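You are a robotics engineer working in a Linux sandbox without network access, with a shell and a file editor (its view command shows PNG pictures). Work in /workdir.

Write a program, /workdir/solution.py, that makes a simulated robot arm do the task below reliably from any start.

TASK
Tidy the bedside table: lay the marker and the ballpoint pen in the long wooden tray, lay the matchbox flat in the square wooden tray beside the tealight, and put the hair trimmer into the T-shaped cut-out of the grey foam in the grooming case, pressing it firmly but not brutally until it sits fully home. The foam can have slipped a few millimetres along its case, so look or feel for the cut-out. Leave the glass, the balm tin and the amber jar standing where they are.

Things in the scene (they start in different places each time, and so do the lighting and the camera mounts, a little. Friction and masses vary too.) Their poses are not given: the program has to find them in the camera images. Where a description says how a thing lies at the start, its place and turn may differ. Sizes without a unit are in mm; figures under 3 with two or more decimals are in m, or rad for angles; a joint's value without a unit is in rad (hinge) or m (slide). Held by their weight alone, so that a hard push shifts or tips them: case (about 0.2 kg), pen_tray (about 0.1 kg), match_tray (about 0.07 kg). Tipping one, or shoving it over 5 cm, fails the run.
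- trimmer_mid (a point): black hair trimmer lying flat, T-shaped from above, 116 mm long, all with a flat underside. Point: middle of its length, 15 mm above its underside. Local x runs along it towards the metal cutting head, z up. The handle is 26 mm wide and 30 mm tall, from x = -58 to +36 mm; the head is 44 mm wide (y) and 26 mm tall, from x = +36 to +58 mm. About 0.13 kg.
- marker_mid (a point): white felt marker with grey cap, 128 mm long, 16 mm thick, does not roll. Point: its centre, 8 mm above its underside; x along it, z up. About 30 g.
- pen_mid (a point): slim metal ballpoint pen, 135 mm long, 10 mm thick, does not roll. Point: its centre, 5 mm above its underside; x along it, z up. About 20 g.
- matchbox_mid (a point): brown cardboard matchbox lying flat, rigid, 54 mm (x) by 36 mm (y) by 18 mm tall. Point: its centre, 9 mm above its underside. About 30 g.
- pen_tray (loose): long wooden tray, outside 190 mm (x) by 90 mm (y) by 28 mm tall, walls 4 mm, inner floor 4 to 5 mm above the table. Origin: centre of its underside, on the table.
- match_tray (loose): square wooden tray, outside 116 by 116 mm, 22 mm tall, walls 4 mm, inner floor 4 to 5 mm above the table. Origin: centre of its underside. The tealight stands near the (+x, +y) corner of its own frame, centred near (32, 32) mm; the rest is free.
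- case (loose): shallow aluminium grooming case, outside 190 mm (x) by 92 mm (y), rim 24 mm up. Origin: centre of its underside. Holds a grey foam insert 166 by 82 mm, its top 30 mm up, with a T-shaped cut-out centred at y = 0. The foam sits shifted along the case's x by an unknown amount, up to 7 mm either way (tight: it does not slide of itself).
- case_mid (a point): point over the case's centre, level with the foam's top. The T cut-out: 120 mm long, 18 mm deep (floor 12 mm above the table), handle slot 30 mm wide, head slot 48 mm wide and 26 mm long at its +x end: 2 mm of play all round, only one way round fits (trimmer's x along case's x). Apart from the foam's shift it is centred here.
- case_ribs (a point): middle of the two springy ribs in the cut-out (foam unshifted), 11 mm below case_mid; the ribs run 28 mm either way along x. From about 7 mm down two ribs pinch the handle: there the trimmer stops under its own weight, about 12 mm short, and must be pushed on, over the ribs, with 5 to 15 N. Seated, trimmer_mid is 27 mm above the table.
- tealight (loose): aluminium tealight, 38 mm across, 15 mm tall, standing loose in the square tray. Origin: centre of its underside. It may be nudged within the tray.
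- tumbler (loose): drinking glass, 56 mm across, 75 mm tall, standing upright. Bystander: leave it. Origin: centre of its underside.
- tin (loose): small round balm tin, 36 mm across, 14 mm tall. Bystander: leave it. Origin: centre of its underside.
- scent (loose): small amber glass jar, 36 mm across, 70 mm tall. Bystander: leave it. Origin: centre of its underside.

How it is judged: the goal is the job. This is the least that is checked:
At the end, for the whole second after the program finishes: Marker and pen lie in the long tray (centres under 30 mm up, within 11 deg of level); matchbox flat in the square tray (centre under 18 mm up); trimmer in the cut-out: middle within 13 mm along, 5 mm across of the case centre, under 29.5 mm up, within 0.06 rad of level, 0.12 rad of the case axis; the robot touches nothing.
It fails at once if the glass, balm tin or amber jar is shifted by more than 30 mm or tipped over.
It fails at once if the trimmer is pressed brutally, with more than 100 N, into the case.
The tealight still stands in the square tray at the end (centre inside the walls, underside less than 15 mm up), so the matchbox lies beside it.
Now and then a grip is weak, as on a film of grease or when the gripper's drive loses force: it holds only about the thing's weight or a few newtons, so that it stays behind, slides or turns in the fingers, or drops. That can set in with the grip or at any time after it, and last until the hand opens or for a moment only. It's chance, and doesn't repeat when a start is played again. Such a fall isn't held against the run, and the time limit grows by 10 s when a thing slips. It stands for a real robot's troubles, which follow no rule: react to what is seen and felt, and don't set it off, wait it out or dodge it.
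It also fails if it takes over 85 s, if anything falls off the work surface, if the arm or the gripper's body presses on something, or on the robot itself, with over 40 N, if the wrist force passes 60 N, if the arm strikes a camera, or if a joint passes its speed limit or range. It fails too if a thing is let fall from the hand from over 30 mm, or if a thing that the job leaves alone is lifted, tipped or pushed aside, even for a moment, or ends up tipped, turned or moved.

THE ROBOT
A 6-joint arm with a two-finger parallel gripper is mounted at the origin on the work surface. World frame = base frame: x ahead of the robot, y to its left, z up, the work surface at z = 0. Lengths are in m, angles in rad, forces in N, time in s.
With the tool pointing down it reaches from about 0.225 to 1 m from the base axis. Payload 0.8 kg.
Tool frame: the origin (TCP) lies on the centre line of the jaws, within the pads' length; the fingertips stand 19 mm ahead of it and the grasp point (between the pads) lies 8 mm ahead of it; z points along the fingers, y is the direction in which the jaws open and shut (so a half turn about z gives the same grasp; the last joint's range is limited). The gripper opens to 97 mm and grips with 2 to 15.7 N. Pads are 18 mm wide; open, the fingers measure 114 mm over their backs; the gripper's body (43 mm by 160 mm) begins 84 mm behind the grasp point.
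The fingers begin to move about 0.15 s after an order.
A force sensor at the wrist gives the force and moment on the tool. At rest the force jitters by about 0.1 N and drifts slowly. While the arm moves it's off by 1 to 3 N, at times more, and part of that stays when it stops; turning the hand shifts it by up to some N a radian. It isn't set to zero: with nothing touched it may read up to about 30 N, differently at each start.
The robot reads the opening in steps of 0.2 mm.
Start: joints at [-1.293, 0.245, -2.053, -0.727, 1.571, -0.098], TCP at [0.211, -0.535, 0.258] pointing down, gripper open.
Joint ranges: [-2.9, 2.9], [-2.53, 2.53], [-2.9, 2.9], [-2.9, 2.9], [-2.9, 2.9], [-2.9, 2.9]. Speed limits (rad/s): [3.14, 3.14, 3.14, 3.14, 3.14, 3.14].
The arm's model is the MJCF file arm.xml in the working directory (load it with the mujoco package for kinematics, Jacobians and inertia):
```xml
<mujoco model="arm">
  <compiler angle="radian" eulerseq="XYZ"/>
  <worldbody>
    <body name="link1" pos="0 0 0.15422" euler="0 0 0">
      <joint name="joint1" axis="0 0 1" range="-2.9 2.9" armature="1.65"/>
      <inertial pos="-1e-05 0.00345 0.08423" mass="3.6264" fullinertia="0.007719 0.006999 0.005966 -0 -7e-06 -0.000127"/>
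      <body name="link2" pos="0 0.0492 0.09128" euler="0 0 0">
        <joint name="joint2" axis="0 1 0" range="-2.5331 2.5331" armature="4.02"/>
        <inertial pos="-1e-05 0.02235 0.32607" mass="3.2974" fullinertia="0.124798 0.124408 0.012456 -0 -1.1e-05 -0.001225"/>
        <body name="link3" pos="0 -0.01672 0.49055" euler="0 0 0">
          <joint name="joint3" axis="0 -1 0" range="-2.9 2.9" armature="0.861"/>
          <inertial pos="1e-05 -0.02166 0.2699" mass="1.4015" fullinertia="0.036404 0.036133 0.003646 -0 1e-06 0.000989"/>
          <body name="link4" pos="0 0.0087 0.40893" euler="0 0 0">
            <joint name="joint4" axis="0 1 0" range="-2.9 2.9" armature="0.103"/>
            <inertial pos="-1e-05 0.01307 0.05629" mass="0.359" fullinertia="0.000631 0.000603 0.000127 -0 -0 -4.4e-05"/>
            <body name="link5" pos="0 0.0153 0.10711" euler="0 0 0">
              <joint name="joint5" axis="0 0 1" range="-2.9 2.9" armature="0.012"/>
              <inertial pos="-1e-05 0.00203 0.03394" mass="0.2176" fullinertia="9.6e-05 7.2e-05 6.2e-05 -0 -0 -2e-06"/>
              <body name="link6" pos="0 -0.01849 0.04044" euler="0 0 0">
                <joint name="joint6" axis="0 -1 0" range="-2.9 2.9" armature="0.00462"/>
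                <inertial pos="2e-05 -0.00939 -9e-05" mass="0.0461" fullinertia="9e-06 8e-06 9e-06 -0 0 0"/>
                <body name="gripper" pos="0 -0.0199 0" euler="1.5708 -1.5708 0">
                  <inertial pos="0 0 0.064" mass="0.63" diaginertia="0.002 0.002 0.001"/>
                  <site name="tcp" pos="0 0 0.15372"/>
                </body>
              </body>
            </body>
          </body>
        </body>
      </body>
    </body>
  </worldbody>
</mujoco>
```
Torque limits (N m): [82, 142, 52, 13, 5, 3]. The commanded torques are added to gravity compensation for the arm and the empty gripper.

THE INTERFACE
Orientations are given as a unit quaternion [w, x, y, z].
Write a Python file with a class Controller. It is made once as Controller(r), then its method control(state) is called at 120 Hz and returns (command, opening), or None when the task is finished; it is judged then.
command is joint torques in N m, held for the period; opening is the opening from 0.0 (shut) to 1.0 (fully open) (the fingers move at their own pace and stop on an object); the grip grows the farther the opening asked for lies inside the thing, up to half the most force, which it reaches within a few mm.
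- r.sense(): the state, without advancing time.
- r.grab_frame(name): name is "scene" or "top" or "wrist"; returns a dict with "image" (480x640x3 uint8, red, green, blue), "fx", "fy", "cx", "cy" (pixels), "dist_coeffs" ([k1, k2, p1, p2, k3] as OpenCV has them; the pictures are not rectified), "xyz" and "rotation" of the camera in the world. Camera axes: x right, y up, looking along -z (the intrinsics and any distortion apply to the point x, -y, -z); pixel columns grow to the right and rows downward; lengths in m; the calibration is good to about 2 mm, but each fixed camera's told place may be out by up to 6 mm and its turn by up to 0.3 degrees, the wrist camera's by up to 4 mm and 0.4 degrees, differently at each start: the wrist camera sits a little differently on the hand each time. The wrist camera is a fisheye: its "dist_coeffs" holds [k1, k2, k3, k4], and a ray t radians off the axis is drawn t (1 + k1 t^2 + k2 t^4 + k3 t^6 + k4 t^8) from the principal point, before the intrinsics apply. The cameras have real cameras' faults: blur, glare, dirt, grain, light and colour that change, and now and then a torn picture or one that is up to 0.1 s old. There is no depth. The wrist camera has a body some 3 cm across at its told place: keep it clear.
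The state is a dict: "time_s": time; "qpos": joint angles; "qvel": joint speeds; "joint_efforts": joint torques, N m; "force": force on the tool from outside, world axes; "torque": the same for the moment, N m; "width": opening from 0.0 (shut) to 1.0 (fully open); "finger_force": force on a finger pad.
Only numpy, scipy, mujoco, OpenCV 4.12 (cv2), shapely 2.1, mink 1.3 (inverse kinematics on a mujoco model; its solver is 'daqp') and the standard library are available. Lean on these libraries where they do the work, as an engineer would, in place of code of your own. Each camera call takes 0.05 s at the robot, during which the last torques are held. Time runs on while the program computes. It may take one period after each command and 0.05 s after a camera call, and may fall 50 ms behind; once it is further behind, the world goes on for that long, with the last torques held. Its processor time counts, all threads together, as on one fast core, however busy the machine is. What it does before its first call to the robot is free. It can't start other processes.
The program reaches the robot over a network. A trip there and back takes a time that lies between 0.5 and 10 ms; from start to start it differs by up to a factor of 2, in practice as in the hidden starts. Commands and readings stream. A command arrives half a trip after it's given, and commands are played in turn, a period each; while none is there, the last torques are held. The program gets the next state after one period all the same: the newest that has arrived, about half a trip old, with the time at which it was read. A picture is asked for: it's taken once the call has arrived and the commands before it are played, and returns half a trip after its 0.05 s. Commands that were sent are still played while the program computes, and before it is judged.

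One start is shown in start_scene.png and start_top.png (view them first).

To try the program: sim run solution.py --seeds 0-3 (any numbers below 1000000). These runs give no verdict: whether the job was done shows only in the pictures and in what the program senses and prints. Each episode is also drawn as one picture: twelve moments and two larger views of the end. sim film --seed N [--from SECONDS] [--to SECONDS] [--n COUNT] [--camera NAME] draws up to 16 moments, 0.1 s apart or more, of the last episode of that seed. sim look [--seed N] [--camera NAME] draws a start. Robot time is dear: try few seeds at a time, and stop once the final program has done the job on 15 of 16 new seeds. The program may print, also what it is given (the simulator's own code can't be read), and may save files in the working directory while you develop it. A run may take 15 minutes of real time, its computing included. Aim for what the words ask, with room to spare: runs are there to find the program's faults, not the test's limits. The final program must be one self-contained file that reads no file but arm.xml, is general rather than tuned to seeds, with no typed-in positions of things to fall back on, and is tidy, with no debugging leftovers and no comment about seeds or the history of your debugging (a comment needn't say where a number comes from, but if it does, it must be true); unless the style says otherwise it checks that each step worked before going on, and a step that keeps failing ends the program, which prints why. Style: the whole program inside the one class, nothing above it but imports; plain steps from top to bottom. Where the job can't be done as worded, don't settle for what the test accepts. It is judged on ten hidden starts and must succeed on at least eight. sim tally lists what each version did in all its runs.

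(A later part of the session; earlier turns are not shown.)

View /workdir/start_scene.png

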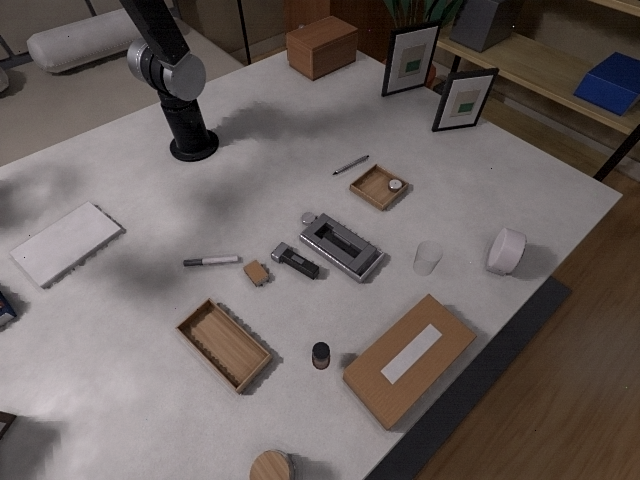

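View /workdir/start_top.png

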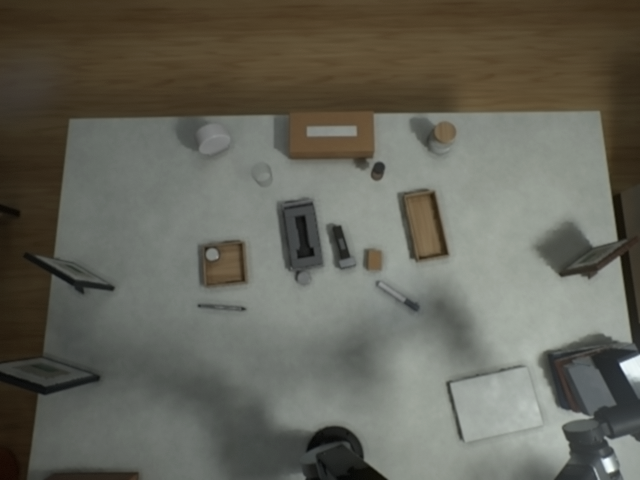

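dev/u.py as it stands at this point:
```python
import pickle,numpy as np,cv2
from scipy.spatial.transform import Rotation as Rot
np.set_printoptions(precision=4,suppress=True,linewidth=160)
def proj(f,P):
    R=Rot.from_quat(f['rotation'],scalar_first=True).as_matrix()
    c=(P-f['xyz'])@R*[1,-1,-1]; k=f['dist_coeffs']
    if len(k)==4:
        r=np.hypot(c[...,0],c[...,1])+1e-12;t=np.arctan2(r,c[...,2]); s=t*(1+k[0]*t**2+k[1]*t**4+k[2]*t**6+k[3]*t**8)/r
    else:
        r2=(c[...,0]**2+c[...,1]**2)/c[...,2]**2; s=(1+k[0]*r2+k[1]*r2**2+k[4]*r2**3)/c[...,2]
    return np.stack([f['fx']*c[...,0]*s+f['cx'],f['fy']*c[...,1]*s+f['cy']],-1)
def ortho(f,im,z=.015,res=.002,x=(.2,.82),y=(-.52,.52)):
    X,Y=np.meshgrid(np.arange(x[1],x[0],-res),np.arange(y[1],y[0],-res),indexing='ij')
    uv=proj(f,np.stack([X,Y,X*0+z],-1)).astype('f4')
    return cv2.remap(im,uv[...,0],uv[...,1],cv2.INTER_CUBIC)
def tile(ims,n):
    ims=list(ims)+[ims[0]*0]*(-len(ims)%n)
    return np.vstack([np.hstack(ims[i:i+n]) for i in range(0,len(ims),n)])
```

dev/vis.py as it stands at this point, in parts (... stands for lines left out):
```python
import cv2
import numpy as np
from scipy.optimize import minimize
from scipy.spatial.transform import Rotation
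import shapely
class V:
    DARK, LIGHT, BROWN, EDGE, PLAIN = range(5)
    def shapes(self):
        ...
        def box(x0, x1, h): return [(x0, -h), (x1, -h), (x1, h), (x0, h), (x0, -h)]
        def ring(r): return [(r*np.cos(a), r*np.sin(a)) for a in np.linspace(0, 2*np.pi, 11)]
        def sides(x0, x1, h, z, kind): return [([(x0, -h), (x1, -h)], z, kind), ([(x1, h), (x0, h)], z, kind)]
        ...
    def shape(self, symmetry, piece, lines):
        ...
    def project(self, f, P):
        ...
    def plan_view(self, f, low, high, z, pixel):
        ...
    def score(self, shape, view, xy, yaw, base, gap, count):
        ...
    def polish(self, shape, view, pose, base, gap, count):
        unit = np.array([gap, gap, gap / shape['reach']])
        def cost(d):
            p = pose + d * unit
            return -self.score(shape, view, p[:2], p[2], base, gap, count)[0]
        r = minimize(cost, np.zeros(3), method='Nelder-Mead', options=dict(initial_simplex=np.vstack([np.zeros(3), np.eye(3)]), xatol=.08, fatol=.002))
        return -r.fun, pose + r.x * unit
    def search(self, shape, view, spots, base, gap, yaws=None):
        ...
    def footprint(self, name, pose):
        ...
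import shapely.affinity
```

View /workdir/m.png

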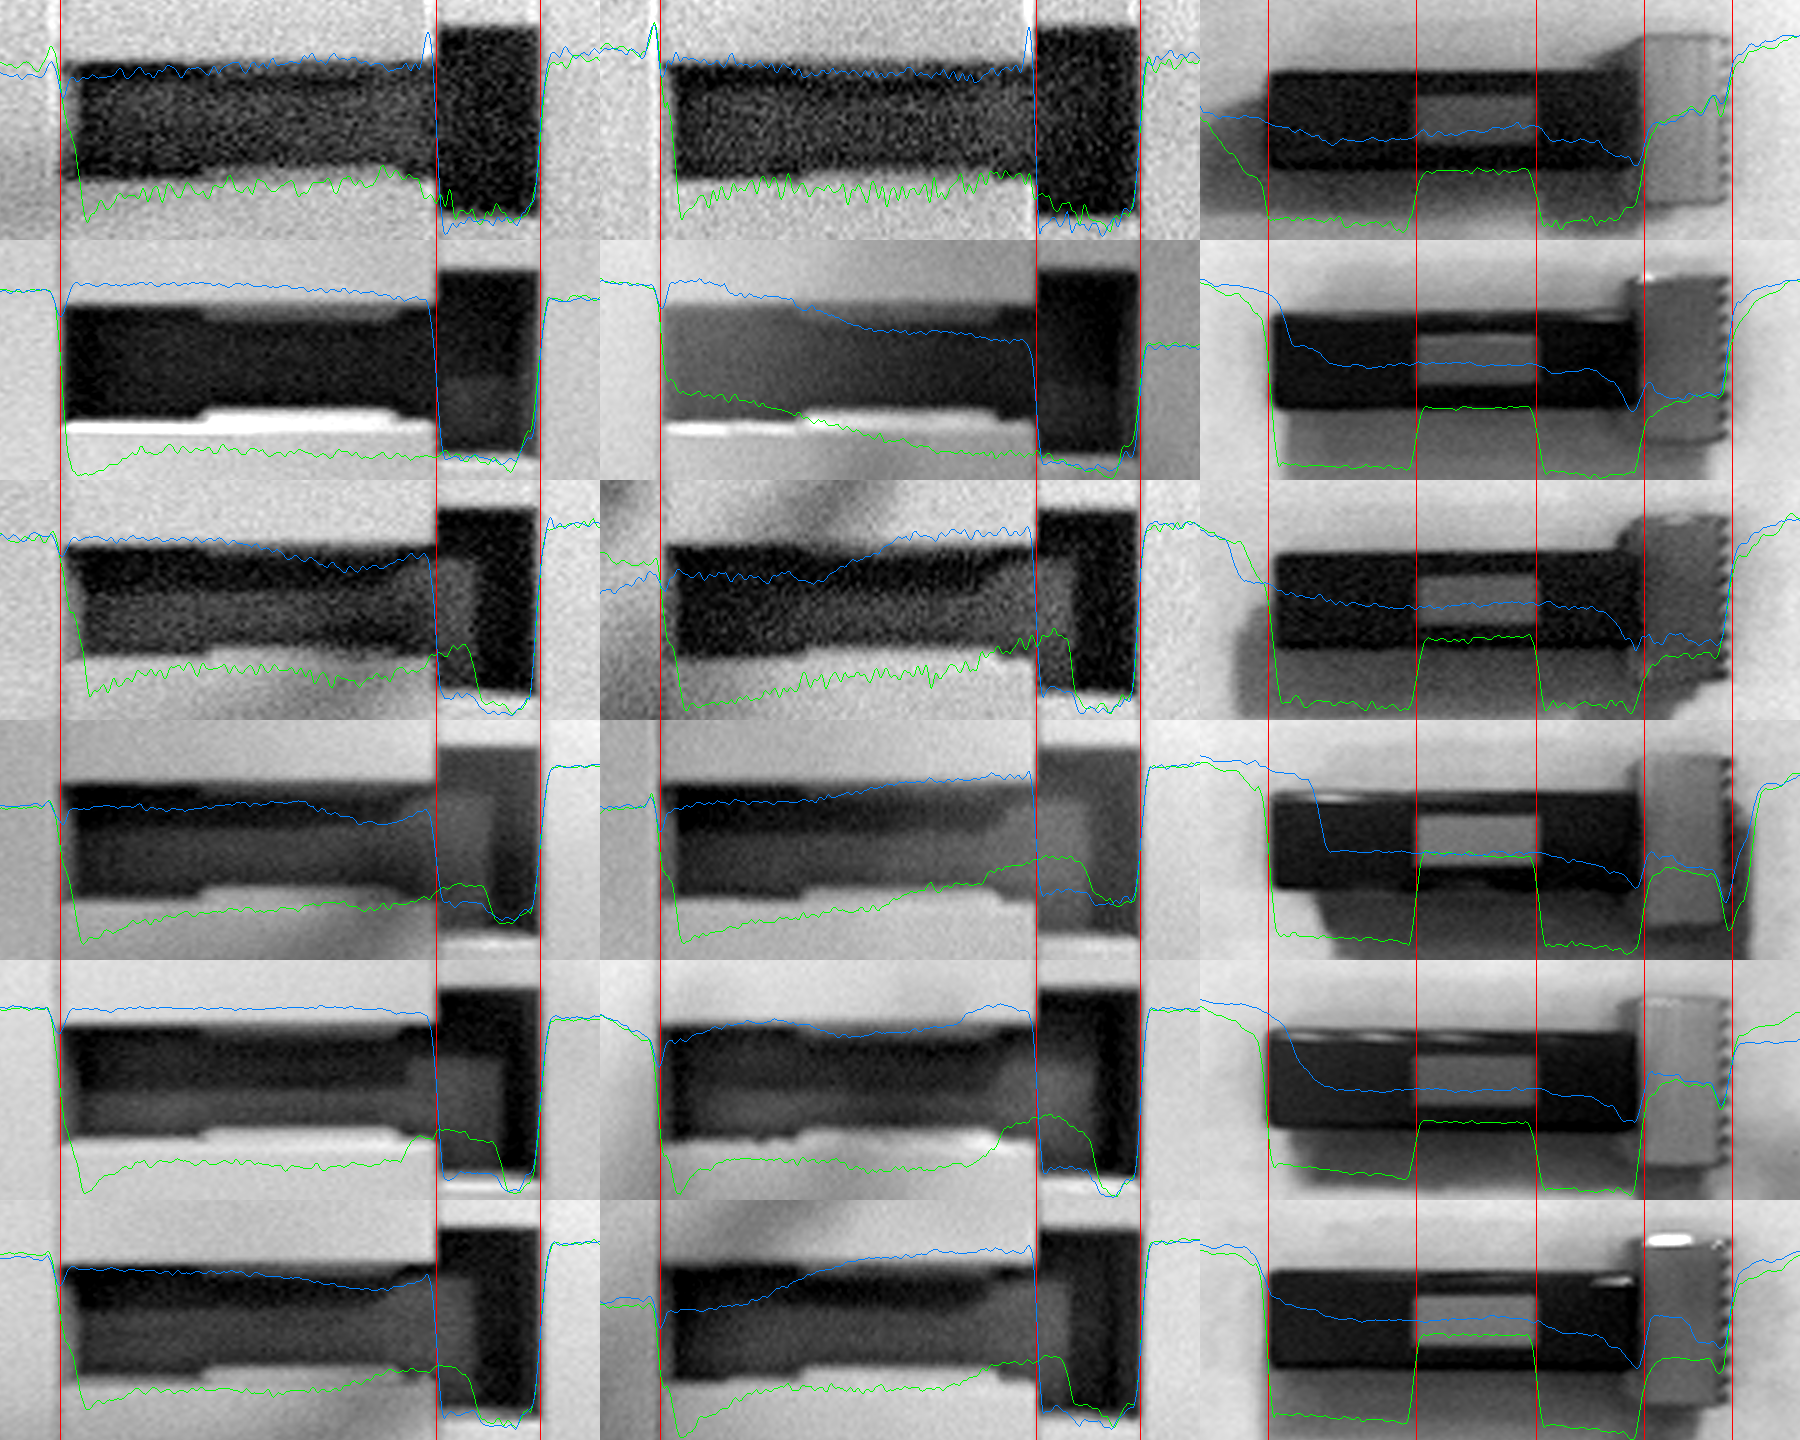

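```bash
cd /workdir; cat > solution.py <<'E'
import cv2
import mink
import mujoco
import numpy as np
import shapely
from scipy.interpolate import CubicSpline
from scipy.optimize import minimize
from scipy.spatial.transform import Rotation
from shapely.affinity import affine_transform


class Controller:
    """Tidies the bedside table.

    The steps are generators that yield one command per control period; `job` lists them.
    A pose is (x, y, yaw) on the table. The hand always points down, and its height is
    that of the fingertips.
    """

    DT = 1 / 120
    JAW_SPAN = 0.097
    TIP_AHEAD = 0.019
    FINGER_THICKNESS = 0.0085
    CAMERA_AHEAD = 0.0785
    TRAVEL_HEIGHT = 0.105
    WRIST_LIMIT = 2.84
    TRAY_FLOOR = 0.005
    FOAM_TOP = 0.030
    SEATED_TOP = 0.042
    TOUCH_FORCE = 5.0
    PRESS_FORCE = 22.0
    ATTEMPTS = 5
    DRY_FRICTION = np.array([4.6, 10.0, 3.6, 0.84, 0.15, 0.23])
    VISCOUS_FRICTION = np.array([4.0, 7.6, 1.9, 0.34, 0.1, 0.18])

    # Per thing: the fingertips' height above its underside when it is held, and its grips
    # as (shift along it, turn of the hand, width between the pads).
    HOLD = {"matchbox": 0.003, "marker": 0.002, "pen": 0.002, "trimmer": 0.012}
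    GRIPS = {
        "matchbox": [(0, 0, 0.036), (0.012, 0, 0.036), (-0.012, 0, 0.036), (0, np.pi / 2, 0.054)],
        "marker": [(shift, 0, 0.016) for shift in np.linspace(-0.036, 0.036, 7)],
        "pen": [(shift, 0, 0.010) for shift in np.linspace(-0.036, 0.036, 7)],
        "trimmer": [(shift, 0, 0.026) for shift in (0, 0.012, -0.012, -0.024)],
    }
    LANE = {"marker": 0.015, "pen": -0.016}
    CONTAINERS = ("pen_tray", "match_tray", "case")
    BYSTANDERS = ("jar", "tin", "glass")

    def __init__(self, r):
        cv2.setNumThreads(1)
        self.robot = r
        self.model = mujoco.MjModel.from_xml_path("arm.xml")
        self.data = mujoco.MjData(self.model)
        self.solver = mink.Configuration(self.model)
        self.reach_task = mink.FrameTask("tcp", "site", position_cost=1.0, orientation_cost=0.3)
        self.shapes = self.make_shapes()
        self.poses = {}
        self.camera_error = np.zeros(2)
        self.friction_scale = np.ones(6)
        self.opening = 1.0
        self.held_width = None
        self.lost_at = None
        self.force = None
        self.steps = self.job()

    def control(self, state):
        self.state = state
        force = state["force"][2]
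        self.force = force if self.force is None else 0.5 * (self.force + force)
        try:
            return next(self.steps, None)
        except RuntimeError as reason:
            print(f"Stopped at {state['time_s']:.1f} s: {reason}")
            return None

    # ------------------------------------------------------------------ the job

    def job(self):
        self.home = np.array(self.state["qpos"])
        self.goal = (self.home, np.zeros(6))
        yield from self.survey(self.CONTAINERS + ("trimmer", "matchbox", "marker", "pen") + self.BYSTANDERS)
        yield from self.measure_containers()
        for name in ("matchbox", "marker", "pen", "trimmer"):
            yield from self.put_away(name)
            print(f"{name} put away at {self.state['time_s']:.1f} s")

    def measure_containers(self):
        """Look closely at each container, and correct the surveyed poses by what that shows."""
        shifts = []
        for name in sorted(self.CONTAINERS, key=lambda n: self.poses[n][1]):
            surveyed = self.poses[name]
            yield from (self.calibrate_on_cutout() if name == "case" else self.locate(name))
            shifts.append((self.poses[name] - surveyed) * [1, 1, 0])
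        for name in self.poses.keys() - set(self.CONTAINERS):
            self.poses[name] = self.poses[name] + np.median(shifts, axis=0)

    def calibrate_on_cutout(self):
        """Measure the cut-out at two turns of the hand: the camera's mounting error turns along."""
        rows, seen = [], []
        for yaw in (0.0, np.copysign(1.8, self.poses["case"][1])):
            pose = yield from self.locate("case", yaw)
            rows.append(np.hstack([np.eye(2), self.turn(self.hand()[3])]))
            seen.append(pose)
        solution = np.linalg.solve(np.vstack(rows), np.r_[seen[0][:2], seen[1][:2]])
        if np.linalg.norm(solution[2:]) > 0.01:
            raise RuntimeError("two views of the cut-out disagree")
        self.camera_error = solution[2:]
        self.poses["case"] = np.r_[solution[:2], seen[0][2] + self.wrap(seen[1][2] - seen[0][2]) / 2]

    def put_away(self, name):
        """Look where the thing is and move it, until it is seen to be in its place."""
        for attempt in range(self.ATTEMPTS + 1):
            yield from self.locate(name)
            if self.in_place(name) and (name != "trimmer" or (yield from self.press_trimmer())):
                return
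            if attempt == self.ATTEMPTS:
                raise RuntimeError(f"the {name} is not in its place after {attempt} attempts")
            grip = yield from self.pick(name)
            if grip is None:
                print(f"the {name} did not come up with the hand")
            elif not (yield from self.place(name, grip, measure_again=attempt > 0)):
                print(f"the {name} slipped out of the hand")

    def in_place(self, name):
        pose = self.poses[name]
        if name == "trimmer":
            along, across, yaw = self.relative(self.poses["case"], pose)
            return abs(along) < 0.004 and abs(across) < 0.004 and abs(yaw) < 0.07
        if name == "matchbox":
            room = self.moved(shapely.box(-0.055, -0.055, 0.055, 0.055), self.poses["match_tray"])
            room -= self.tealight().buffer(-0.003)
        elif name == "marker":
            room = self.moved(shapely.box(-0.093, -0.002, 0.093, 0.043), self.poses["pen_tray"])
        else:
            room = self.moved(shapely.box(-0.093, -0.045, 0.093, 0.045), self.poses["pen_tray"])
            room -= self.footprint("marker").buffer(-0.003)
        return room.contains(self.footprint(name))

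    def pick(self, name):
        """Grip and lift the thing. Returns its pose in the hand, or None if the hand is empty."""
        hand, height, width, opening, grip = self.choose_grip(name)
        self.opening = opening / self.JAW_SPAN
        yield from self.move(hand, self.TRAVEL_HEIGHT)
        yield from self.set_jaws(opening)
        if (yield from self.lower(hand, height)):
            yield from self.move(hand, self.hand()[2] + 0.002)
        yield from self.set_jaws(0.0)
        gripped = abs(self.jaw_width() - width) < 0.004
        if gripped:
            self.held_width, self.lost_at = self.jaw_width(), None
        else:
            yield from self.set_jaws(opening)
        yield from self.move(hand, self.TRAVEL_HEIGHT, speed=0.25)
        if not gripped or self.lost_at is not None:
            self.held_width = None
            return None
        return grip

    def choose_grip(self, name):
        """The grip that lets the fingers down deepest, as near the thing's middle as can be."""
        pose, obstacles, options = self.poses[name], self.obstacles(name), []
        for shift, turn, width in self.GRIPS[name]:
            for play in (0.011, 0.006):
                reach = width / 2 + play + self.FINGER_THICKNESS + 0.002
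                hand = self.compose(pose, (shift, 0, turn))
                fingers = self.moved(shapely.box(-0.011, -reach, 0.011, reach), hand)
                floor = max([top for area, top in obstacles if area.intersects(fingers)], default=0.0)
                options.append((10 * floor + abs(shift) + 0.02 * turn - 3 * play, floor, hand, width, play))
        _, floor, hand, width, play = min(options, key=lambda option: option[0])
        if floor > 2 * self.FOAM_TOP:
            raise RuntimeError(f"the {name} lies too close to a bystander to be gripped")

        # Of the two equal ways round, take one that the wrist can reach both here and at the target.
        def strain(hand):
            target = self.destination(name, self.relative(hand, pose), width)
            here, there = abs(self.wrist_angle(hand)), abs(self.wrist_angle(target))
            return (there > self.WRIST_LIMIT, max(here, self.WRIST_LIMIT), here + there)

        hand = min(hand, hand + [0, 0, np.pi], key=strain)
        height = floor + (min(self.HOLD[name], 0.009) if floor else self.HOLD[name])
        return hand, height, width, width + 2 * play, self.relative(hand, pose)

    def destination(self, name, grip, width):
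        """The hand's pose for setting the thing down, given the thing's pose in the hand."""
        if name == "trimmer":
            return self.compose(self.poses["case"], self.relative(grip, np.zeros(3)))
        if name == "matchbox":
            tray, side = self.poses["match_tray"], width / 2 - 0.033
            spots = [(-0.018, side, grip[2] + a) for a in (0, np.pi)]
            spots += [(side, -0.018, grip[2] + a) for a in (-np.pi / 2, np.pi / 2)]
        else:
            tray = self.poses["pen_tray"]
            spots = [(0, self.LANE[name], a) for a in (0, np.pi)]
        hands = [self.compose(self.compose(tray, spot), self.relative(grip, np.zeros(3))) for spot in spots]
        return min(hands, key=lambda hand: abs(self.wrist_angle(hand)))

    def place(self, name, grip, measure_again):
        """Carry the held thing to its place and let go. Returns False if it was lost on the way."""
        width = self.held_width
        if name == "trimmer" and measure_again:
            yield from self.locate("case", np.copysign(np.pi / 2, self.poses["case"][1]))
        hand = self.destination(name, grip, width)
        if self.lost_at is None:
            yield from self.move(hand, self.TRAVEL_HEIGHT)
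        if self.lost_at is None:
            height = self.FOAM_TOP + 0.003 if name == "trimmer" else self.TRAY_FLOOR + self.HOLD[name]
            yield from self.lower(hand, height)
        self.held_width = None
        arrived = self.lost_at is None
        self.poses[name] = self.compose(hand if arrived else self.lost_at, grip)
        if arrived:
            yield from self.set_jaws(width + 0.009)
        yield from self.move(self.hand()[[0, 1, 3]], self.TRAVEL_HEIGHT, speed=0.3)
        return arrived

    def press_trimmer(self):
        """Push the trimmer over the ribs with the shut fingertips. True if it ends at seated height."""
        pose = self.poses["trimmer"]
        hand = min(pose, pose + [0, 0, np.pi], key=lambda hand: abs(self.wrist_angle(hand)))
        self.opening = 0.0
        yield from self.move(hand, self.TRAVEL_HEIGHT)
        yield from self.set_jaws(0.0)
        yield from self.move(hand, self.SEATED_TOP + 0.022, speed=0.2, guard=2 * self.TOUCH_FORCE)
        firm = yield from self.move(hand, self.SEATED_TOP - 0.006, speed=0.02, guard=self.PRESS_FORCE)
        height = self.hand()[2]
        print(f"pressed the trimmer's top down to {1000 * height:.1f} mm")
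        yield from self.move(hand, self.TRAVEL_HEIGHT, speed=0.3)
        return firm and abs(height - self.SEATED_TOP) < 0.002

    # ------------------------------------------------------------------ what stands where

    def footprint(self, name, pose=None):
        return self.moved(self.shapes[name]["outline"], self.poses[name] if pose is None else pose)

    def tealight(self):
        return self.moved(shapely.Point(0.032, 0.032).buffer(0.019), self.poses["match_tray"])

    def obstacles(self, but):
        """(area, height of its top) for everything that a finger could come down on."""
        found = [(self.tealight(), 0.02)]
        for name in self.poses.keys() - {but}:
            area, top = self.footprint(name), self.shapes[name]["top"]
            if name.endswith("tray"):
                found += [(area, self.TRAY_FLOOR), (area - area.buffer(-0.004), top)]
            elif name in self.BYSTANDERS:
                found += [(area.buffer(0.004), 0.05), (area.buffer(-0.002), 0.1)]
            else:
                found.append((area, top))
        return found

    def support(self, xy):
        """Height of the surface that a thing at this place lies on."""
        for name, height in zip(self.CONTAINERS, (self.TRAY_FLOOR, self.TRAY_FLOOR, self.FOAM_TOP - 0.004)):
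            if shapely.contains_xy(self.footprint(name), *xy):
                return height
        return 0.0

    # ------------------------------------------------------------------ looking

    def survey(self, names):
        """Find things in both fixed cameras; a match counts double where the two agree."""
        views = []
        for camera in ("top", "scene"):
            frame = yield from self.photograph(camera)
            views.append(self.plan_view(frame, (0.15, -0.58), (0.86, 0.58), 0.02, 0.002))
        xy = views[0]["xy"]
        within = (abs(xy[..., 0] - 0.5) < 0.27) & (abs(xy[..., 1]) < 0.5)
        for view in views:
            tone = view["tone"]
            detail = cv2.dilate(abs(tone - cv2.blur(tone, (21, 21))).sum(axis=2), np.ones((5, 5)))
            view["busy"] = within & ((detail > 0.08) | (tone[..., 1] > np.median(tone[..., 1]) + 0.2))
            for name in self.poses.keys() - set(names):
                self.blank(view, self.footprint(name))
        for name in names:
            shape = self.shapes[name]
            step, gap = (3, 0.006) if name in self.CONTAINERS else (2, 0.004)
            top, scene = [self.search(shape, view, xy[::step, ::step][view["busy"][::step, ::step]], 0.0, gap)
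                          for view in views]
            votes = [(score, pose, pose) for score, pose in top + scene]
            votes += [(s + t, a, b) for s, a in top for t, b in scene
                      if np.linalg.norm((a - b)[:2]) < 0.035 and self.aligned(shape, a, b)]
            score, *poses = max(votes, key=lambda vote: vote[0])
            if score < (0.8 if name in self.BYSTANDERS else 0.35):
                if name in self.BYSTANDERS:
                    continue
                raise RuntimeError(f"the fixed cameras do not show the {name}")
            self.poses[name] = poses[0]
            for view, pose in zip(views, poses):
                self.blank(view, self.footprint(name, pose))

    def blank(self, view, area):
        """Hide an area that is accounted for from later searches."""
        inside = shapely.contains_xy(area.buffer(0.004), view["xy"][..., 0], view["xy"][..., 1])
        view["tone"][inside] = np.nan
        view["busy"][inside] = False

    def locate(self, name, yaw=None):
        """Measure a thing's pose with the wrist camera straight above it."""
        for attempt in range(4):
            expected = self.poses[name]
            if self.held_width is None:
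                self.opening = 0.5
            yield from self.move(self.viewpoint(expected, yaw), self.TRAVEL_HEIGHT - 0.01 * (self.held_width is None))
            frame = yield from self.photograph("wrist")
            pose = self.match_near(name, frame, expected[:2], 0.035)
            if pose is None:
                pose = self.match_near(name, frame, expected[:2], 0.13)
            if pose is not None:
                self.poses[name] = pose
                if np.linalg.norm((pose - expected)[:2]) < 0.03:
                    return pose
            elif attempt < 3 and self.held_width is None:
                yield from self.follow(np.array([self.goal[0], self.joints(0.35, -0.3, 0.2, self.goal[0]), self.home]), 2.0)
                yield from self.survey([name])
        raise RuntimeError(f"the wrist camera does not show the {name}")

    def viewpoint(self, pose, yaw):
        """A pose of the hand that puts the camera above a thing, by default in line with it."""
        bearing = np.arctan2(pose[1], pose[0])
        if np.linalg.norm(pose[:2]) < 0.33:
            yaw = bearing + np.pi / 2
        elif yaw is None:
            yaw = bearing + self.wrap(2 * (pose[2] - bearing)) / 2
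        return self.compose((pose[0], pose[1], yaw), (-self.CAMERA_AHEAD, 0, 0))

    def match_near(self, name, frame, centre, radius):
        """The thing's pose in a wrist picture, or None if nothing within the radius looks like it."""
        base = 0.0 if name in self.CONTAINERS else self.support(centre)
        shape = self.shapes["cutout" if name == "case" else name]
        view = self.plan_view(frame, centre - radius - 0.12, centre + radius + 0.12, base + shape["top"], 0.001)
        spots = view["xy"][::3, ::3].reshape(-1, 2)
        spots = spots[np.linalg.norm(spots - centre, axis=1) < radius]
        if name in self.GRIPS:
            others = shapely.union_all([self.footprint(other) for other in self.GRIPS if other != name])
            spots = spots[~shapely.contains_xy(others.buffer(0.004), *spots.T)]
        score, pose = max(self.search(shape, view, spots, base, 0.003), key=lambda match: match[0])
        if score < shape["least"]:
            return None
        return self.polish(shape, view, pose, base, 0.0015)[1]

    def photograph(self, camera):
        """The median of three pictures taken at rest, which drops grain and torn pictures."""
        yield from self.wait(0.15)
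        frames = []
        for _ in range(3):
            yield np.zeros(6), self.opening  # joint friction holds the arm while no commands flow
            frames.append(self.robot.grab_frame(camera))
        a, b, c = (frame["image"] for frame in frames)
        median = np.maximum(np.minimum(a, b), np.minimum(np.maximum(a, b), c))
        frame = dict(frames[-1], image=median.astype(np.float32))
        if camera == "wrist":
            frame["xyz"] = frame["xyz"] - np.r_[self.turn(self.hand()[3]) @ self.camera_error, 0]
        return frame

    @staticmethod
    def project(frame, points):
        """Pixel coordinates of world points."""
        rotation = Rotation.from_quat(np.roll(frame["rotation"], -1)).as_matrix()
        rays = (points - frame["xyz"]) @ rotation * [1, -1, -1]
        k = frame["dist_coeffs"]
        radius = np.hypot(rays[..., 0], rays[..., 1]) + 1e-12
        if len(k) == 4:
            angle = np.arctan2(radius, rays[..., 2])
            scale = angle * np.polyval([*k[::-1], 1], angle ** 2) / radius
        else:
            scale = np.polyval([k[4], k[1], k[0], 1], (radius / rays[..., 2]) ** 2) / rays[..., 2]
        return rays[..., :2] * scale[..., None] * [frame["fx"], frame["fy"]] + [frame["cx"], frame["cy"]]

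    def plan_view(self, frame, low, high, z, pixel):
        """The picture redrawn on the level plane at height z, as log brightness and log brownness."""
        xy = np.dstack(np.meshgrid(np.arange(low[0], high[0], pixel), np.arange(low[1], high[1], pixel)))
        source = self.project(frame, np.dstack([xy, np.full(xy.shape[:2], z)])).astype(np.float32)
        rgb = cv2.remap(frame["image"], source, None, cv2.INTER_LINEAR, borderMode=cv2.BORDER_REPLICATE)
        rgb = cv2.GaussianBlur(rgb, (0, 0), 0.7) + np.float32(1 + 0.12 * np.median(rgb[::4, ::4]))
        tone = np.dstack([np.log(rgb.mean(axis=2)), np.log(rgb[..., 0] / rgb[..., 2])])
        return dict(tone=tone, xy=xy, z=z, pixel=pixel, eye=frame["xyz"])

    # ------------------------------------------------------------------ shape matching

    def make_shapes(self):
        """Each thing as lines (corners in mm, height in mm, kind, extra distance of the samples).

        A kind weighs the step in tone from a line's right side to its left:
        (brightness, brownness, size of the brightness step, size of the brownness step).
        """
        dark, light, brown, grey, edge = np.array(
            [(-1, 0, 0, 0), (1, 0, 0, 0), (0, 1.5, 0, 0), (0, -1, 0, 0), (0, 0, 1, 0)])
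        plain, tint = -0.5 * edge, np.array([0, 0, 0, 1.5])

        def box(x0, x1, half):
            return [(x0, -half), (x1, -half), (x1, half), (x0, half), (x0, -half)]

        def ring(radius, centre=0):
            angles = np.linspace(0, 2 * np.pi, 11)
            return centre + radius * np.c_[np.cos(angles), np.sin(angles)]

        def sides(x0, x1, half, z, kind):
            return [([(x0, -half), (x1, -half)], z, kind, 0), ([(x1, half), (x0, half)], z, kind, 0)]

        def end(x0, x1, half):
            return box(x0, x1, np.copysign(half, x1))[:4]

        head_slot = [(34, -15), (34, -24), (60, -24), (60, 24), (34, 24), (34, 15)]
        head = [(36, -13), (36, -22), (58, -22), (58, 22), (36, 22), (36, 13)]
        return {
            "pen_tray": self.shape(box(-95, 95, 45), 28, 2, 50, 0.55, [(box(-95, 95, 45), 28, brown, 0)]),
            "match_tray": self.shape(box(-58, 58, 58), 22, 1, 30, 0.5, [
                (box(-58, 58, 58), 22, brown, 0), (ring(19, 32), 20, grey, 4)]),
            "case": self.shape(box(-95, 95, 46), 30, 1, 48, 0.5, [
                (box(-92, 92, 43), 26, dark, 0), (box(-100, 100, 52), 26, dark, 16),
                ([(-60, -15), *head_slot, (-60, 15), (-60, -15)], 30, dark, 0)]),
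            "cutout": self.shape(box(-60, 60, 24), 30, 1, 16, 0.5, [
                (head_slot, 30, dark, 0), (end(-29, -60, 15), 30, dark, 0)]),
            "trimmer": self.shape([(-58, -13), *head, (-58, 13)], 30, 1, 24, 0.5, [
                (box(-58, 36, 13), 30, dark, 0), (box(-21, 9, 6), 30, light, 0), (head, 26, edge, 0)]),
            "matchbox": self.shape(box(-27, 27, 18), 18, 2, 18, 0.4, [
                (box(-27, 27, 18), 18, 0.6 * brown + 0.6 * tint + 0.5 * edge, 0)]),
            "marker": self.shape(box(-64, 64, 8), 16, 1, 22, 0.4, [
                (box(20, 64, 8), 10, dark + grey, 0), (end(20, -64, 8), 8, light + grey, 0),
                *3 * [([(20, 5), (20, -5)], 10, dark, 0)], *sides(-92, -74, 7, 8, plain)]),
            "pen": self.shape(box(-67, 67, 5), 10, 2, 24, 0.35, [
                *sides(-58, 58, 4.5, 5, edge + grey), ([(-48, 0), (48, 0)], 5, plain, 14),
                (end(58, 67, 3.5), 5, dark + grey, 0), (end(-58, -67, 3.5), 5, dark + grey, 0),
                *sides(76, 92, 4.5, 5, plain), *sides(-92, -76, 4.5, 5, plain)]),
            "jar": self.shape(ring(18), 70, 0, 30, 0.5, [(ring(18), 70, dark, 0)]),
            "tin": self.shape(ring(18), 14, 0, 30, 0.5, [(ring(18), 14, edge, 0)]),
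            "glass": self.shape(ring(28), 75, 0, 30, 0.5, [(ring(28), 75, 3 * dark, 0)]),
        }

    @staticmethod
    def shape(outline, top, symmetry, piece, least, lines):
        """Cut the lines into pieces. `symmetry` is the number of like turns (0: round),
        `least` the score that counts as a match in the wrist camera."""
        pieces = []
        for corners, z, kind, spread in lines:
            for a, b in zip(corners[:-1], corners[1:]):
                count = int(np.ceil(np.linalg.norm(np.subtract(a, b)) / piece))
                cuts = np.linspace([*a, z], [*b, z], count + 1) / 1000
                pieces += [(p, q - p, kind, [spread / 1000]) for p, q in zip(cuts, cuts[1:])]
        start, along, kind, spread = map(np.array, zip(*pieces))
        length = np.linalg.norm(along, axis=1)
        weight = np.sqrt(length)
        return dict(start=start, along=along, left=np.cross([0, 0, 1], along / length[:, None]), spread=spread,
                    kind=kind.T[..., None].astype(np.float32), weight=weight / weight[kind[:, 2] >= 0].sum(),
                    outline=shapely.Polygon(np.divide(outline, 1000)), reach=np.abs(outline).max() / 1000,
                    top=top / 1000, symmetry=symmetry, least=least)

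    def score(self, shape, view, spots, yaw, base, gap, samples):
        """How well the shape fits at each spot (at most 1), from tones `gap` either side of its lines."""
        points = shape["start"] + shape["along"] * ((np.arange(samples) + 0.5) / samples)[:, None, None]
        aside = (gap + shape["spread"]) * shape["left"]
        points = np.array([points + aside, points - aside]).reshape(-1, 3)
        eye, pixel = view["eye"], view["pixel"]
        parallax = (eye[2] - view["z"]) / (eye[2] - base - points[:, 2:]) / pixel
        offset = (points[:, :2] @ self.turn(yaw).T - eye[:2]) * parallax + (eye[:2] - view["xy"][0, 0]) / pixel
        offset, parallax, spots = (np.float32(array) for array in (offset, parallax, spots))
        tone = cv2.remap(view["tone"], offset[:, :1] + parallax * spots[:, 0], offset[:, 1:] + parallax * spots[:, 1],
                         cv2.INTER_LINEAR, borderMode=cv2.BORDER_REPLICATE).reshape(2, samples, -1, len(spots), 2)
        bright, brown = np.moveaxis((tone[0] - tone[1]).mean(axis=0), -1, 0)
        kind = shape["kind"]
        fit = kind[0] * bright + kind[1] * brown + kind[2] * (abs(bright) - 0.02) + kind[3] * (abs(brown) - 0.02)
        fit[np.isnan(fit)] = -0.05
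        return shape["weight"] @ (fit / (abs(fit) + 0.15))

    def search(self, shape, view, spots, base, gap):
        """The best few distinct matches over all spots and turns, as (score, pose)."""
        yaws = np.zeros(1)
        if shape["symmetry"]:
            yaws = np.arange(0, 2 * np.pi / shape["symmetry"], 2 * gap / shape["reach"])
        scores = np.array([self.score(shape, view, spots, yaw, base, gap, 2) for yaw in yaws])
        matches = []
        for _ in range(5):
            i, j = np.unravel_index(scores.argmax(), scores.shape)
            matches.append(self.polish(shape, view, np.r_[spots[j], yaws[i]], base, gap))
            scores[np.ix_(np.cos(yaws - yaws[i]) > 0.9, np.linalg.norm(spots - spots[j], axis=1) < 6 * gap)] = -1
        return matches

    def polish(self, shape, view, pose, base, gap):
        unit = np.array([gap, gap, gap / shape["reach"]])

        def misfit(change):
            x, y, yaw = pose + change * unit
            return -self.score(shape, view, [(x, y)], yaw, base, gap, 6)[0]

        best = minimize(misfit, np.zeros(3), method="Nelder-Mead",
                        options=dict(initial_simplex=np.eye(4, 3, -1), xatol=0.08, fatol=0.002))
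        return -best.fun, pose + best.x * unit

    def aligned(self, shape, a, b):
        return abs(self.wrap(shape["symmetry"] * (a[2] - b[2]))) <= 0.25 * shape["symmetry"]

    # ------------------------------------------------------------------ moving

    def lower(self, hand, height):
        """Go down to a height, slowly over the last part. True if something was in the way."""
        return ((yield from self.move(hand, height + 0.016, speed=0.18, guard=1.5 * self.TOUCH_FORCE))
                or (yield from self.move(hand, height, speed=0.05, guard=self.TOUCH_FORCE)))

    def move(self, hand, height, speed=0.55, guard=None):
        """Move in a straight line. True if stopped by an upward force over `guard`."""
        path = [self.goal[0]]
        start, end = self.hand(path[0])[:3], np.r_[hand[:2], height]
        distance = np.linalg.norm(end - start)
        for point in np.linspace(start, end, 3 + int(distance / 0.08))[1:]:
            path.append(self.joints(*point, path[-1]))
        path = np.array(path)
        wrist = np.clip(self.wrap(path[-1, 0] - hand[2]), -self.WRIST_LIMIT, self.WRIST_LIMIT)
        path[:, 5] = np.linspace(path[0, 5], wrist, len(path))
        return (yield from self.follow(path, 0.25 + distance / speed, guard))

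    def follow(self, path, duration, guard=None):
        """Run through evenly spaced joint positions with a minimum-jerk timing."""
        spline = CubicSpline(np.linspace(0, 1, len(path)), path)
        duration = max(duration, 0.8 * abs(spline(np.linspace(0, 1, 20), 1)).max())
        u = np.linspace(0, 1, int(duration / self.DT) + 2)
        q = spline(10 * u ** 3 - 15 * u ** 4 + 6 * u ** 5)
        speed = np.gradient(q, self.DT, axis=0)
        acceleration = np.gradient(speed, self.DT, axis=0)
        free = self.force
        for i in range(1, len(q) - 1):
            if guard is not None and self.force - free > guard:
                self.goal = (np.array(self.state["qpos"]), np.zeros(6))
                yield from self.wait(0.05)
                return True
            yield self.servo(q[i], speed[i], acceleration[i])
        yield self.servo(q[-1])
        return False

    def wait(self, seconds):
        for _ in range(round(seconds / self.DT)):
            yield self.servo(self.goal[0])

    def set_jaws(self, width):
        """Order an opening and wait until the fingers have reached it or stopped on something."""
        self.opening = width / self.JAW_SPAN
        for tick in range(30):
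            before = self.jaw_width()
            if abs(before - width) < 0.001:
                return
            yield from self.wait(0.05)
            if tick > 5 and abs(self.jaw_width() - before) < 0.0003:
                return

    def servo(self, q, speed=np.zeros(6), acceleration=np.zeros(6)):
        """One period of computed-torque control with adaptive friction compensation."""
        if self.held_width and self.lost_at is None and self.jaw_width() < 0.5 * self.held_width:
            self.lost_at = self.hand()[[0, 1, 3]]
        error, speed_error = self.goal[0] - self.state["qpos"], self.goal[1] - self.state["qvel"]
        self.goal = (q, speed)
        self.data.qpos[:] = q
        mujoco.mj_forward(self.model, self.data)
        feedback, inertial = np.zeros(6), np.zeros(6)
        mujoco.mj_mulM(self.model, self.data, feedback, 400 * error + 28 * speed_error)
        mujoco.mj_mulM(self.model, self.data, inertial, acceleration)
        feedback += np.array([0, 0, 0, 20, 3, 3]) * error
        sliding = np.tanh((speed + np.array([15, 15, 15, 10, 5, 3]) * error) / 0.005)
        self.friction_scale += 4 * self.DT * sliding * feedback / self.DRY_FRICTION
        self.friction_scale = np.clip(self.friction_scale, 0.5, 1.4)
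        friction = self.friction_scale * self.DRY_FRICTION * sliding + self.VISCOUS_FRICTION * speed
        return inertial + feedback + friction, self.opening

    # ------------------------------------------------------------------ kinematics and plane geometry

    def hand(self, q=None):
        """(x, y, height, yaw) of the fingertips, by default as measured."""
        self.data.qpos[:] = self.state["qpos"] if q is None else q
        mujoco.mj_kinematics(self.model, self.data)
        axes = self.data.site_xmat[0].reshape(3, 3)
        return np.r_[self.data.site_xpos[0] + self.TIP_AHEAD * axes[:, 2], np.arctan2(axes[1, 0], axes[0, 0])]

    def joints(self, x, y, height, near):
        """Joint angles that put the fingertips at a point, the hand facing away from the base."""
        down = mink.SO3.from_rpy_radians(np.pi, 0, np.arctan2(y, x))
        target = np.array([x, y, height + self.TIP_AHEAD])
        self.reach_task.set_target(mink.SE3.from_rotation_and_translation(down, target))
        self.solver.update(np.r_[near[:5], 0])
        for _ in range(30):
            step = mink.solve_ik(self.solver, [self.reach_task], 1.0, "daqp", damping=1e-6)
            self.solver.integrate_inplace(step * min(1, 0.5 / (abs(step).max() + 1e-9)), 1.0)
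            if np.linalg.norm(self.reach_task.compute_error(self.solver)) < 5e-5:
                return self.solver.q.copy()
        raise RuntimeError(f"the point ({x:.2f}, {y:.2f}) is out of reach")

    def wrist_angle(self, hand):
        return self.wrap(self.joints(hand[0], hand[1], self.TRAVEL_HEIGHT, self.goal[0])[0] - hand[2])

    def jaw_width(self):
        return self.state["width"] * self.JAW_SPAN

    @staticmethod
    def wrap(angle):
        return (angle + np.pi) % (2 * np.pi) - np.pi

    @staticmethod
    def turn(yaw):
        return np.array([[np.cos(yaw), -np.sin(yaw)], [np.sin(yaw), np.cos(yaw)]])

    def compose(self, pose, local):
        return np.r_[pose[:2] + self.turn(pose[2]) @ local[:2], pose[2] + local[2]]

    def relative(self, pose, other):
        return np.r_[self.turn(-pose[2]) @ (other - pose)[:2], self.wrap(other[2] - pose[2])]

    def moved(self, area, pose):
        return affine_transform(area, [*self.turn(pose[2]).ravel(), *pose[:2]])
E
cat > dev/t4.py <<'E'
# offline survey test
from u import *
import sys,time,glob;sys.path.insert(0,'.')
import solution
o=[]
def draw(c,a,poses):
    for n,p in poses.items():
        P=np.array(c.footprint(n,p).exterior.coords);col={'marker':(0,255,255),'pen':(255,0,255),'glass':(255,255,255),'tin':(0,255,0),'trimmer':(0,0,255)}.get(n,(255,0,0))
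        cv2.polylines(a,[(np.c_[.52-P[:,1],.82-P[:,0]]/.002).round().astype(int)],True,col)
        if n in('case','match_tray'):q=c.compose(p,(.032,.032*(n!='case'),0));cv2.circle(a,(int((.52-q[1])/.002),int((.82-q[0])/.002)),3,(0,0,255),-1)
for fn in sys.argv[1:]:
    F=pickle.load(open(fn,'rb'))[0]
    c=solution.Controller(None)
    def ph(cam):
        G=[f for f in F if f['name']==cam][:3];return dict(G[0],image=np.median([f['image'] for f in G],0).astype('f4'));yield
    c.photograph=ph;t=time.time();sc=[];S=c.search
    def se(*a):
        r=S(*a);sc.append(max(x[0] for x in r));return r
    c.search=se
    list(c.survey(c.CONTAINERS+("trimmer","matchbox","marker","pen")+c.BYSTANDERS));print(fn,'%.1f'%(time.time()-t),np.round(sc,2))
    f=[f for f in F if f['name']=='top'][0];a=ortho(f,f['image'].astype('f4'));a=np.clip(a/np.median(a,(0,1))*170,0,255).astype('u1')[...,::-1].copy();draw(c,a,c.poses);o.append(a)
cv2.imwrite('m_top.png',tile(o,4))
E
OMP_NUM_THREADS=1 python dev/t4.py dev/d/s{0..19}.pk
```

View /workdir/m_top.png

```text
dev/d/s0.pk 3.5 [0.7  0.73 0.54 0.66 0.54 0.64 0.61 0.67 0.72 0.74 0.64 0.64 0.52 0.6  0.42 0.38 0.55 0.54 0.49 0.62]
dev/d/s1.pk 4.2 [0.74 0.79 0.65 0.74 0.76 0.78 0.62 0.52 0.71 0.77 0.58 0.5  0.69 0.67 0.75 0.8  0.42 0.65 0.51 0.37]
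dev/d/s2.pk 4.3 [0.77 0.78 0.71 0.75 0.71 0.74 0.73 0.6  0.73 0.83 0.65 0.6  0.71 0.58 0.84 0.8  0.55 0.51 0.64 0.55]
dev/d/s3.pk 3.3 [0.73 0.77 0.67 0.75 0.65 0.69 0.59 0.68 0.72 0.8  0.65 0.57 0.7  0.58 0.82 0.82 0.47 0.54 0.57 0.5 ]
dev/d/s4.pk 3.3 [0.76 0.78 0.69 0.76 0.71 0.7  0.72 0.57 0.72 0.75 0.67 0.72 0.62 0.6  0.77 0.83 0.53 0.53 0.5  0.51]
dev/d/s5.pk 3.2 [0.62 0.71 0.59 0.71 0.73 0.73 0.71 0.71 0.69 0.77 0.54 0.62 0.57 0.75 0.81 0.87 0.44 0.64 0.65 0.69]
dev/d/s6.pk 3.4 [0.74 0.71 0.66 0.72 0.75 0.71 0.71 0.69 0.75 0.78 0.64 0.66 0.63 0.59 0.82 0.85 0.51 0.57 0.74 0.62]
dev/d/s7.pk 2.8 [0.77 0.77 0.7  0.72 0.7  0.74 0.67 0.69 0.73 0.77 0.59 0.6  0.68 0.58 0.84 0.87 0.53 0.56 0.55 0.38]
dev/d/s8.pk 3.2 [0.71 0.75 0.67 0.71 0.74 0.73 0.67 0.75 0.75 0.76 0.66 0.59 0.72 0.69 0.79 0.85 0.48 0.62 0.72 0.54]
dev/d/s9.pk 3.0 [0.69 0.74 0.62 0.68 0.7  0.68 0.61 0.7  0.66 0.75 0.52 0.67 0.48 0.68 0.81 0.85 0.47 0.53 0.66 0.69]
dev/d/s10.pk 3.9 [0.75 0.76 0.66 0.68 0.67 0.69 0.71 0.54 0.7  0.76 0.55 0.67 0.6  0.72 0.81 0.83 0.54 0.59 0.52 0.49]
dev/d/s11.pk 2.9 [0.66 0.84 0.59 0.77 0.63 0.72 0.58 0.59 0.62 0.77 0.49 0.66 0.6  0.63 0.74 0.85 0.42 0.6  0.67 0.71]
dev/d/s12.pk 2.3 [0.75 0.76 0.66 0.71 0.65 0.68 0.63 0.51 0.71 0.73 0.69 0.62 0.7  0.65 0.8  0.78 0.53 0.54 0.46 0.54]
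dev/d/s13.pk 2.4 [0.74 0.79 0.69 0.66 0.73 0.67 0.65 0.59 0.73 0.72 0.63 0.67 0.41 0.55 0.82 0.82 0.49 0.61 0.5  0.39]
dev/d/s14.pk 2.6 [0.72 0.79 0.65 0.68 0.69 0.73 0.7  0.69 0.71 0.76 0.56 0.5  0.65 0.62 0.82 0.85 0.53 0.53 0.54 0.38]
dev/d/s15.pk 2.5 [0.74 0.78 0.67 0.74 0.72 0.77 0.65 0.56 0.73 0.79 0.62 0.53 0.58 0.78 0.79 0.86 0.52 0.62 0.51 0.51]
dev/d/s16.pk 2.5 [0.73 0.66 0.7  0.46 0.67 0.66 0.67 0.6  0.69 0.71 0.66 0.58 0.67 0.56 0.79 0.8  0.43 0.52 0.43 0.43]
dev/d/s17.pk 2.6 [0.68 0.78 0.63 0.73 0.75 0.75 0.68 0.55 0.73 0.72 0.5  0.51 0.78 0.58 0.8  0.86 0.51 0.6  0.74 0.63]
dev/d/s18.pk 2.6 [0.69 0.76 0.59 0.7  0.69 0.72 0.68 0.66 0.65 0.74 0.57 0.59 0.62 0.65 0.81 0.81 0.52 0.61 0.66 0.72]
dev/d/s19.pk 2.6 [0.74 0.79 0.68 0.69 0.72 0.71 0.74 0.75 0.71 0.75 0.69 0.74 0.66 0.68 0.82 0.84 0.58 0.57 0.66 0.64]
```

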